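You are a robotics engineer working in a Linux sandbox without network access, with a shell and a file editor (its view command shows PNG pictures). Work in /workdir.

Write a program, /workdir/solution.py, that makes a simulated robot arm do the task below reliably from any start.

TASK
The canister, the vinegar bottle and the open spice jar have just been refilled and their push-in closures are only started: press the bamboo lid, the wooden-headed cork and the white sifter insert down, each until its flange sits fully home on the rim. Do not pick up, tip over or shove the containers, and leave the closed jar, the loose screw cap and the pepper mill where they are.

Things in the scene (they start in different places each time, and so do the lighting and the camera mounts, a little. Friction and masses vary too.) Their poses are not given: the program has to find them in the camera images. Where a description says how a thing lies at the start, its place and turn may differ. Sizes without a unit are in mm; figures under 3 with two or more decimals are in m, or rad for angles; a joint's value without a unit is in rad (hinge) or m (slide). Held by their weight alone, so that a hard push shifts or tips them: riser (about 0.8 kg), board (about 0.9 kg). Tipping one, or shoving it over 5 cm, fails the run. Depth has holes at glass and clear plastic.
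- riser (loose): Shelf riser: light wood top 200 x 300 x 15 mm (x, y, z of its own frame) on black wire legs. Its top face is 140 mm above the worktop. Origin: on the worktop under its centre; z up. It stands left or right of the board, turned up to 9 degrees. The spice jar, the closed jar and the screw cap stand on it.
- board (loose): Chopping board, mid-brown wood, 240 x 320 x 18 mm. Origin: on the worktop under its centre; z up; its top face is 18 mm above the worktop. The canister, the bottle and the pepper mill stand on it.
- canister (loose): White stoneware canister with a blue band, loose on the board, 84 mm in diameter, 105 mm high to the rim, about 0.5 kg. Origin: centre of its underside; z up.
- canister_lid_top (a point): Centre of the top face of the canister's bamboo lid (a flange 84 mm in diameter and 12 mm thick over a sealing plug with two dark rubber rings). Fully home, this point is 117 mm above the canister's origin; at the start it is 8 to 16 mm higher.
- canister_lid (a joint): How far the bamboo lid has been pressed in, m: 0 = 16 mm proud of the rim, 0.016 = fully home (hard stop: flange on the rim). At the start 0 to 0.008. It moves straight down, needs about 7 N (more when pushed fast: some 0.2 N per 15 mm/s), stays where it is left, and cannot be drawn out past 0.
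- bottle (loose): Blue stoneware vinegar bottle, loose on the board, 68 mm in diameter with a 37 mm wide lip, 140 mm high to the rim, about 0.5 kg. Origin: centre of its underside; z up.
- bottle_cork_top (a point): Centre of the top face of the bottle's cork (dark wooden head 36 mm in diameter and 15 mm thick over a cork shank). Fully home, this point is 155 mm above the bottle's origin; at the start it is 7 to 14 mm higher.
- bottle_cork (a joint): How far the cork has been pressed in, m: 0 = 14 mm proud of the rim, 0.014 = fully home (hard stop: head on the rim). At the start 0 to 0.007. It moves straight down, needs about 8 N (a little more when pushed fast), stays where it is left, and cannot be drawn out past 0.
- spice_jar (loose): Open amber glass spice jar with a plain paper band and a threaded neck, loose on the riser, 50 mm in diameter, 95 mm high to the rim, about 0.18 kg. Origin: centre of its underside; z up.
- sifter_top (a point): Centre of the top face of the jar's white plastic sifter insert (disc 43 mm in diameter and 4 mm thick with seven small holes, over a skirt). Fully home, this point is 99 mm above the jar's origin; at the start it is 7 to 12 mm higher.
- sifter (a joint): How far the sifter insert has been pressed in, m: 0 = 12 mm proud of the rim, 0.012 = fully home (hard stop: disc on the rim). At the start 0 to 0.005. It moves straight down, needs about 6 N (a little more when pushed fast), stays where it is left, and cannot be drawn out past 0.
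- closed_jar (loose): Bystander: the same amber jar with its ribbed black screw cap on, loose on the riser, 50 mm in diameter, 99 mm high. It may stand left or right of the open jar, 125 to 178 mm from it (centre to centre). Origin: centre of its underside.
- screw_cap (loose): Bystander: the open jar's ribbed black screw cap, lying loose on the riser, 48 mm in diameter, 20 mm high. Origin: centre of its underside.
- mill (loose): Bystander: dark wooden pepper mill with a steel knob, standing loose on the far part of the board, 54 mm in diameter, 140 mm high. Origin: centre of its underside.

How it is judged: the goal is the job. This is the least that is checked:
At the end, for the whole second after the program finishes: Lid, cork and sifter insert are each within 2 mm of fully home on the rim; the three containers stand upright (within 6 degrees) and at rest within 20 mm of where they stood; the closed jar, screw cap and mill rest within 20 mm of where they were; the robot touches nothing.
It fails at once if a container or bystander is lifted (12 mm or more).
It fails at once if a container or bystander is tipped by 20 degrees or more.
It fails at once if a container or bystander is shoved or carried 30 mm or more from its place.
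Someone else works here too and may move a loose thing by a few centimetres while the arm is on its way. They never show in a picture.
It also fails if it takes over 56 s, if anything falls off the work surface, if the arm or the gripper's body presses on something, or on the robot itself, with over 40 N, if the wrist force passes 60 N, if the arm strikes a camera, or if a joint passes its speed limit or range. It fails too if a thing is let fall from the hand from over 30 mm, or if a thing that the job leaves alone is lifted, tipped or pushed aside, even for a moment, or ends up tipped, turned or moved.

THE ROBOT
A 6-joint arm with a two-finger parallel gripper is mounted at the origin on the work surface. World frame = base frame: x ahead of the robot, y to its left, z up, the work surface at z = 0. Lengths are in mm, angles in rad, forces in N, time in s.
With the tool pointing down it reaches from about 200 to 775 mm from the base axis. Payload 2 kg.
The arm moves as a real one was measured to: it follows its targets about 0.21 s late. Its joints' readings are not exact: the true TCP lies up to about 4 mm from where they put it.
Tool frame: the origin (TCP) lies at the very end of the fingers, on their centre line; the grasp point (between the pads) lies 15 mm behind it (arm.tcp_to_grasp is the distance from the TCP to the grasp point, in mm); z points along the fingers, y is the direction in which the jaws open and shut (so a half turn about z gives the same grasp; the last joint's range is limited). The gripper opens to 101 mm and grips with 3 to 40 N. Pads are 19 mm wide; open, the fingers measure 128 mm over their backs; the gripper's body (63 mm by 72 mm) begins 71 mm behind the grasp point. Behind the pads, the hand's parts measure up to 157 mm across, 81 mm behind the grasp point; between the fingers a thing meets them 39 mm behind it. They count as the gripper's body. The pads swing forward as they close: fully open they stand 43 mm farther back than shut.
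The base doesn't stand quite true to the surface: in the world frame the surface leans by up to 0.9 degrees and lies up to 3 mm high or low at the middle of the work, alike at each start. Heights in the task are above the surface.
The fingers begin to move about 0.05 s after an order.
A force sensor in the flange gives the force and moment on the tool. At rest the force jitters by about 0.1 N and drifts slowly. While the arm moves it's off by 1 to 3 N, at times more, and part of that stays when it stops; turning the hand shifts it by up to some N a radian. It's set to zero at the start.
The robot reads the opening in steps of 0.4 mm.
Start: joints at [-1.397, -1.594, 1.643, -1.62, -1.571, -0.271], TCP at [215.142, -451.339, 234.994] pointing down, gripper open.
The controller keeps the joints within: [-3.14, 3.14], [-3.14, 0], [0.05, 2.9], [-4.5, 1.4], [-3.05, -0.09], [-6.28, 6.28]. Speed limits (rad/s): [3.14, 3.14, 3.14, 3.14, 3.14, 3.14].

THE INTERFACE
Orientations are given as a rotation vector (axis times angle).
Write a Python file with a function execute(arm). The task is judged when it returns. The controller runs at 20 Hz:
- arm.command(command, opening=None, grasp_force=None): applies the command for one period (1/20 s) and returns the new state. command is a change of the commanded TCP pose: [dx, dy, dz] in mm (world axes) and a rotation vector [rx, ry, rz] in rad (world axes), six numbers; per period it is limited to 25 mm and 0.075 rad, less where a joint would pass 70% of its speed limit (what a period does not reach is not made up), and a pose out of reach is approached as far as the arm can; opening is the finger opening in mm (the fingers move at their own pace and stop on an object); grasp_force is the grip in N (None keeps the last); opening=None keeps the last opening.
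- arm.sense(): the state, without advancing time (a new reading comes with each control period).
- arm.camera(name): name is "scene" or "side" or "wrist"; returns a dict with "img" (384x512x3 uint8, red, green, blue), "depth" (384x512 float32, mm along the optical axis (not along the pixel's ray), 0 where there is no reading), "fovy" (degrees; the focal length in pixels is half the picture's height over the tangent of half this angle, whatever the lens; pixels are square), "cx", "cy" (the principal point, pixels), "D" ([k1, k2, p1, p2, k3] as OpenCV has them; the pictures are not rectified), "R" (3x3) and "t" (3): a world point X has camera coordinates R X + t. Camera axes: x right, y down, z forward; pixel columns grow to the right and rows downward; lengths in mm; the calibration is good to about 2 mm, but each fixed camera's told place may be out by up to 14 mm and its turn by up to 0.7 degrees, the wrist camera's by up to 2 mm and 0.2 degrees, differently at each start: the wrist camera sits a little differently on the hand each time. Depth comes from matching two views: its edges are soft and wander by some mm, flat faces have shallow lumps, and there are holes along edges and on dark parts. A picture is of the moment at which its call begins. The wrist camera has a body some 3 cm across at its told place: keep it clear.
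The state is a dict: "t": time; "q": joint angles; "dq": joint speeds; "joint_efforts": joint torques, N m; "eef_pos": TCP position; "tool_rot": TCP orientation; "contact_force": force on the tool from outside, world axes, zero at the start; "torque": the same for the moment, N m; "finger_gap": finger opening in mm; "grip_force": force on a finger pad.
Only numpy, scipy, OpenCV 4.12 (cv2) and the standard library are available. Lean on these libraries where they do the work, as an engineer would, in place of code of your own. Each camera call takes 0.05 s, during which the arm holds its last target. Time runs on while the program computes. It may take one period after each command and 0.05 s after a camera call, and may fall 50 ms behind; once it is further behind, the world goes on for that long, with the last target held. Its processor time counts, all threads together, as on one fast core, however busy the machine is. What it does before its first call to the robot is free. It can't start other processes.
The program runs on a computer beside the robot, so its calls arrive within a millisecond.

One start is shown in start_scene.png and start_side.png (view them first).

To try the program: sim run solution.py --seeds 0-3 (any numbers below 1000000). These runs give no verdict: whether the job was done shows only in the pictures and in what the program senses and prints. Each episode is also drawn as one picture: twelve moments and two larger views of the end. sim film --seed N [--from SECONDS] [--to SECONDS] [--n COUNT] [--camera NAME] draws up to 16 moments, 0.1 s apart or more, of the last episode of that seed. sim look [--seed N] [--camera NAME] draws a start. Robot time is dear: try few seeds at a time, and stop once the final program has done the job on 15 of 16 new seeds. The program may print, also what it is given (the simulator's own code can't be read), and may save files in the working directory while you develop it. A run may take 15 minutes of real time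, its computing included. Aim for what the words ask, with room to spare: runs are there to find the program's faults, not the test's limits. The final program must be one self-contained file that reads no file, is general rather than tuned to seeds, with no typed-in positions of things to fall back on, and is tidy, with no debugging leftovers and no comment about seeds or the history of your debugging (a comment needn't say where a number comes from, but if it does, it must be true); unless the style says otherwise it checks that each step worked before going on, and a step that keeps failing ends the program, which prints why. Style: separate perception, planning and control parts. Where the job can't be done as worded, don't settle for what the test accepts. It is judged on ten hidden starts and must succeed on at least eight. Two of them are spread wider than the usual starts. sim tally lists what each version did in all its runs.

View /workdir/start_scene.png

View /workdir/start_side.png

```bash
cd /workdir; ls -la; sim --help; sim run --help; sim look --help; sim film --help; nproc; python3 -c "import matplotlib; print('mpl')"
```

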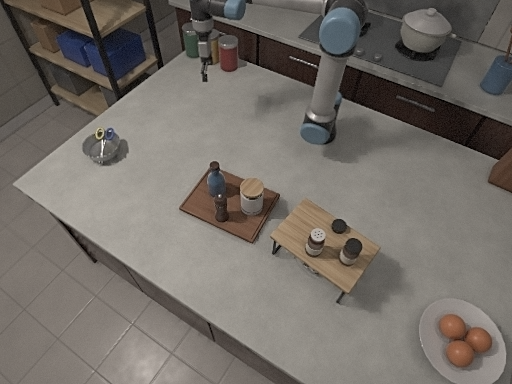

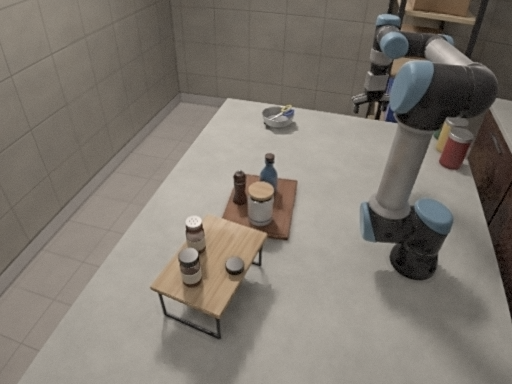

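```text
total 544
drwxr-xr-x  3 agent agent   4096 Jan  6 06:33 .
drwxr-xr-x 23 root  root    4096 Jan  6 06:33 ..
drwxr-xr-x  2 agent agent   4096 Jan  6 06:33 pics
-rw-r--r--  1 agent agent 283133 Jan  1  1970 start_scene.png
-rw-r--r--  1 agent agent 256517 Jan  1  1970 start_side.png
usage: sim [-h] {run,look,film,tally} ...

positional arguments:
  {run,look,film,tally}

options:
  -h, --help            show this help message and exit
usage: sim run [-h] [--seeds SEEDS] [--film] program

positional arguments:
  program

options:
  -h, --help     show this help message and exit
  --seeds SEEDS
  --film
usage: sim look [-h] [--seed SEED] [--camera CAMERA]

options:
  -h, --help       show this help message and exit
  --seed SEED
  --camera CAMERA
usage: sim film [-h] [--seed SEED] [--from START] [--to STOP] [--n N]
                [--camera CAMERA]

options:
  -h, --help       show this help message and exit
  --seed SEED
  --from START
  --to STOP
  --n N
  --camera CAMERA
4
Traceback (most recent call last):
  File "<string>", line 1, in <module>
    import matplotlib; print('mpl')
    ^^^^^^^^^^^^^^^^^
ModuleNotFoundError: No module named 'matplotlib'
```

```bash
cd /workdir; mkdir -p data; cat > grab.py <<'E'
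import numpy as np, pickle, time, os
def execute(arm):
    s=arm.sense(); print(s, arm.tcp_to_grasp, [a for a in dir(arm) if not a.startswith('_')])
    d={n:arm.camera(n) for n in ("scene","side","wrist")}
    for n,c in d.items(): print(n,{k:v for k,v in c.items() if k not in('img','depth')}, -np.array(c['R']).T@np.array(c['t']))
    d['s']=s
    pickle.dump(d,open('data/g%d.pkl'%len(os.listdir('data')),'wb'))
E
sim run grab.py --seeds 0-1; ls data pics; for s in 2 3 4 5; do sim look --seed $s; done; python3 -c "import cv2,scipy,numpy;print(cv2.__version__,scipy.__version__,numpy.__version__)"
```

```text
seed 0: ran (1.45 s)
  peaks (forces smoothed over 0.04 s; joint_speed as a share of its limit): {'wrist_N': 0.03, 'joint_speed': 0.0}
  printed:
    {'t': 0.0, 'q': array([-1.397328, -1.593912,  1.643448, -1.620288, -1.5708  , -0.271368]), 'dq': array([ 9.00701512e-04, -4.72973039e-04, -1.25060106e-03, -2.92433856e-04,
           -1.04943218e-03, -6.64386285e-05]), 'joint_efforts': array([ 3.28894980e-01, -2.18492326e+01, -2.24749742e+01, -2.37893644e+00,
            4.14586671e-03,  1.75159956e-03]), 'eef_pos': array([ 215.1257178 , -451.32389852,  234.97485509]), 'tool_rot': array([-2.65672000e+00,  1.67667898e+00,  5.10408046e-05]), 'contact_force': array([0., 0., 0.]), 'torque': array([-6.01590081e-05, -8.46456464e-04,  5.12030318e-04]), 'grip_force': 0.0, 'finger_gap': 100.89} 15.0 ['PlanningError', 'camera', 'command', 'sense', 'tcp_to_grasp']
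    scene {'fovy': 57.60549856012872, 'cx': 252.47988396482057, 'cy': 188.6519614262225, 'D': array([-0.05442574,  0.        ,  0.        ,  0.        ,  0.        ]), 'R': array([[-0.50298985,  0.86425196,  0.00835255],
           [ 0.69753839,  0.41163185, -0.58651463],
           [-0.51033459, -0.28918468, -0.80989556]]), 't': array([ 278.44059394, -271.84971102, 1605.03171561])} [1148.78161306  335.40975478 1138.13854154]
    side {'fovy': 54.908730802243646, 'cx': 255.2043534021947, 'cy': 194.15155281332946, 'D': array([-0.11358424,  0.        ,  0.        ,  0.        ,  0.        ]), 'R': array([[-0.96262604, -0.2706175 ,  0.01082911],
           [-0.18058793,  0.6115524 , -0.7703192 ],
           [ 0.20183929, -0.74348493, -0.63756652]]), 't': array([ 521.85810822,  223.03263755, 1174.77032355])} [305.51640461 878.25182093 915.149289  ]
    wrist {'fovy': 54.96297989134577, 'cx': 259.1206106937294, 'cy': 198.85825840276826, 'D': array([-0.0784562,  0.       ,  0.       ,  0.       ,  0.       ]), 'R': array([[-9.02857285e-01, -4.29940087e-01,  4.94350673e-04],
           [-3.94455594e-01,  8.28797560e-01,  3.96861926e-01],
           [-1.71036568e-01,  3.58114682e-01, -9.17878188e-01]]), 't': array([  1.52733778, 380.20935774, 608.0367246 ])} [ 255.35119038 -532.20680248  407.21227375]
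seed 1: ran (1.45 s)
  peaks (forces smoothed over 0.04 s; joint_speed as a share of its limit): {'wrist_N': 0.03, 'joint_speed': 0.0}
  printed:
    {'t': 0.0, 'q': array([-1.397292, -1.593888,  1.643412, -1.620324, -1.570788, -0.271284]), 'dq': array([-8.38546459e-06,  1.67869877e-04, -1.05670848e-03,  1.99983876e-04,
            1.48027310e-03,  1.08062037e-03]), 'joint_efforts': array([ 3.29871849e-01, -2.18551397e+01, -2.24727446e+01, -2.37826745e+00,
            9.12377387e-03,  4.14466151e-03]), 'eef_pos': array([ 215.15047135, -451.341504  ,  234.98458864]), 'tool_rot': array([-2.65670301e+00,  1.67675742e+00, -1.35653134e-05]), 'contact_force': array([0., 0., 0.]), 'torque': array([0.00981091, 0.00654023, 0.00369686]), 'grip_force': 0.0, 'finger_gap': 100.89} 15.0 ['PlanningError', 'camera', 'command', 'sense', 'tcp_to_grasp']
    scene {'fovy': 57.60549856012872, 'cx': 252.47988396482057, 'cy': 188.6519614262225, 'D': array([-0.05442574,  0.        ,  0.        ,  0.        ,  0.        ]), 'R': array([[-0.53570061,  0.84429947, -0.01353742],
           [ 0.69973145,  0.43488562, -0.56678955],
           [-0.47265289, -0.31310207, -0.82375138]]), 't': array([ 321.42626493, -310.08479274, 1580.80836092])} [1136.33796712  358.42576102 1130.79153462]
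    side {'fovy': 54.908730802243646, 'cx': 255.2043534021947, 'cy': 194.15155281332946, 'D': array([-0.11358424,  0.        ,  0.        ,  0.        ,  0.        ]), 'R': array([[-0.97147091, -0.23690712,  0.01092199],
           [-0.15761694,  0.61054865, -0.7761361 ],
           [ 0.17720376, -0.75571513, -0.63047083]]), 't': array([ 510.29407626,  224.37112001, 1178.9116702 ])} [322.19295612 874.82420764 911.83851347]
    wrist {'fovy': 54.96297989134577, 'cx': 259.1206106937294, 'cy': 198.85825840276826, 'D': array([-0.0784562,  0.       ,  0.       ,  0.       ,  0.       ]), 'R': array([[-9.02857285e-01, -4.29940087e-01,  4.94350673e-04],
           [-3.94455594e-01,  8.28797560e-01,  3.96861926e-01],
           [-1.71036568e-01,  3.58114682e-01, -9.17878188e-01]]), 't': array([  1.52987451, 380.21010595, 608.03483053])} [ 255.35345187 -532.20565366  407.21023704]
2 run
data:
g0.pkl
g1.pkl

pics:
picture: /workdir/pics/look_1.png
picture: /workdir/pics/look_2.png
picture: /workdir/pics/look_3.png
picture: /workdir/pics/look_4.png
4.12.0 1.16.1 2.3.5
```

```bash
cd /workdir; cat > v.py <<'E'
import pickle,cv2,numpy as np
rows=[]
for i in (0,1):
    d=pickle.load(open(f'data/g{i}.pkl','rb'))
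    rows.append(np.hstack([d[n]['img'][...,::-1] for n in('scene','side','wrist')]))
    rows.append(np.hstack([cv2.applyColorMap((d[n]['depth']*0.7%256).astype('u1'),cv2.COLORMAP_TURBO)*(d[n]['depth']>0)[...,None].astype('u1') for n in('scene','side','wrist')]))
cv2.imwrite('v.png',np.vstack(rows))
im=[cv2.imread(f'pics/look_{i}.png') for i in (1,2,3,4)];print(im[0].shape)
cv2.imwrite('v2.png',np.vstack([np.hstack(im[:2]),np.hstack(im[2:])]))
E
python3 v.py
```

View /workdir/v.png

View /workdir/v2.png

```text
(384, 512, 3)
```

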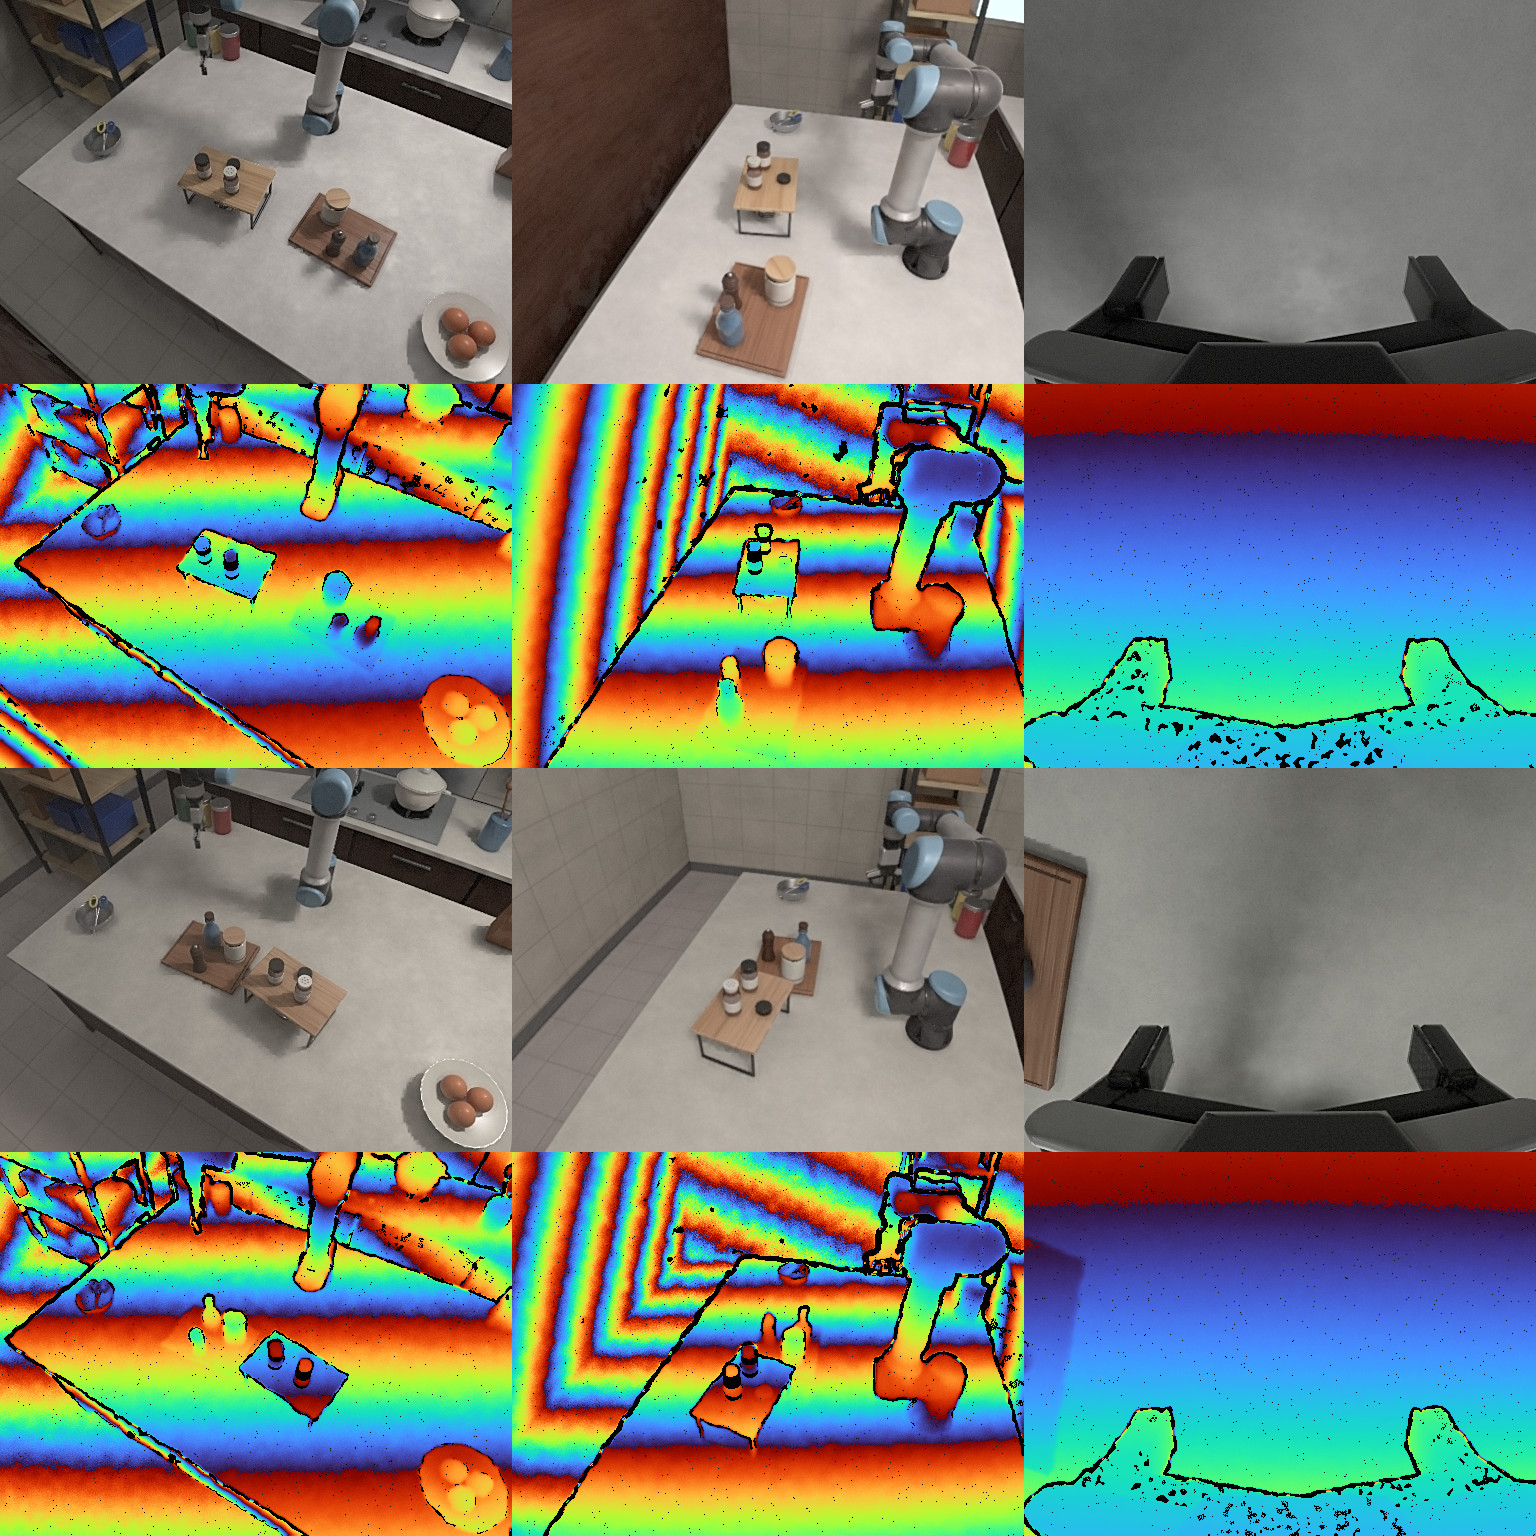

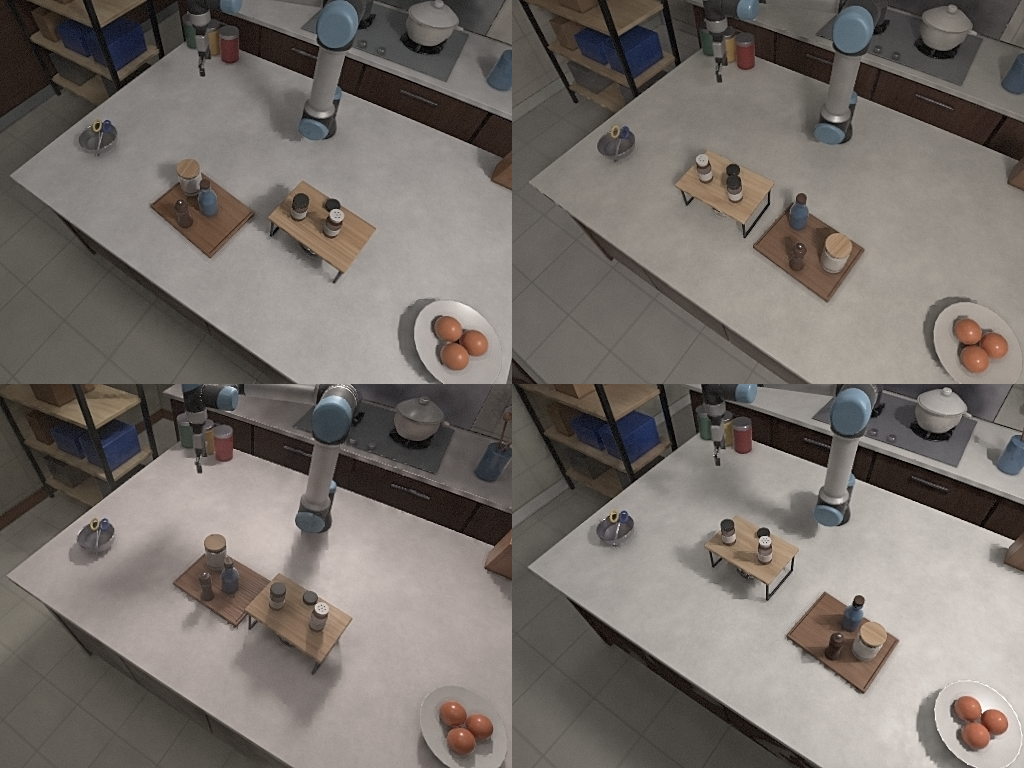

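```bash
cd /workdir; cat > u.py <<'E'
import pickle,cv2,numpy as np
def cloud(c):
    h,w=c['depth'].shape; f=h/2/np.tan(np.radians(c['fovy'])/2)
    K=np.array([[f,0,c['cx']],[0,f,c['cy']],[0,0,1]])
    uv=np.stack(np.meshgrid(np.arange(w),np.arange(h)),-1).reshape(-1,1,2).astype('f4')
    r=cv2.undistortPoints(uv,K,c['D']).reshape(h,w,2)
    P=np.dstack([r,np.ones((h,w))])*c['depth'][...,None]
    return (P-c['t'])@c['R']
def top(c,x0=200,x1=800,y0=-500,y1=500,res=2,rad=1):
    P=cloud(c); m=(c['depth']>0)&(P[...,2]<300)&(P[...,2]>-30)
    p=P[m]; col=c['img'][m]; o=np.argsort(p[:,2]); p=p[o]; col=col[o]
    H,W=int((x1-x0)/res),int((y1-y0)/res)
    i=((p[:,0]-x0)/res).astype(int); j=((p[:,1]-y0)/res).astype(int); k=(i>=0)&(i<H)&(j>=0)&(j<W)
    Z=np.zeros((H,W));C=np.zeros((H,W,3),'u1'); Z[i[k],j[k]]=p[k,2]+20; C[i[k],j[k]]=col[k][:,::-1]
    return np.hstack([C,cv2.applyColorMap(np.clip(Z*.85,0,255).astype('u1'),cv2.COLORMAP_TURBO)])
E
python3 - <<'E'
from u import *
rows=[]
for i in (0,1):
    d=pickle.load(open(f'data/g{i}.pkl','rb'))
    for n in('scene','side'):
        rows.append(top(d[n],res=3))
        P=cloud(d[n]); m=(d[n]['depth']>0)&(abs(P[...,2])<30)&(P[...,0]>200)&(P[...,0]<800)&(abs(P[...,1])<500)
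        p=P[m]; A=np.c_[p[:,:2]-[500,0],np.ones(len(p))]; k=np.ones(len(p),bool)
        for t in(15,8,5,5,5):
            w=np.linalg.lstsq(A[k],p[k,2],rcond=None)[0]; k=abs(A@w-p[:,2])<t
        print(n,w,np.std((A@w-p[:,2])[k]))
cv2.imwrite('v.png',cv2.resize(np.vstack(rows),None,fx=2,fy=2,interpolation=0))
E
```

View /workdir/v.png

```text
scene [-5.33264894e-03 -5.00678226e-03 -7.24729669e+00] 2.4580358008339585
side [-0.01232681 -0.01020628  1.69222198] 2.334942256027979
scene [-1.53654154e-02 -2.14935246e-03  1.14685919e+01] 2.427652948485897
side [-1.84284136e-02 -4.58137058e-03 -1.62436701e+01] 2.3450273401186594
```

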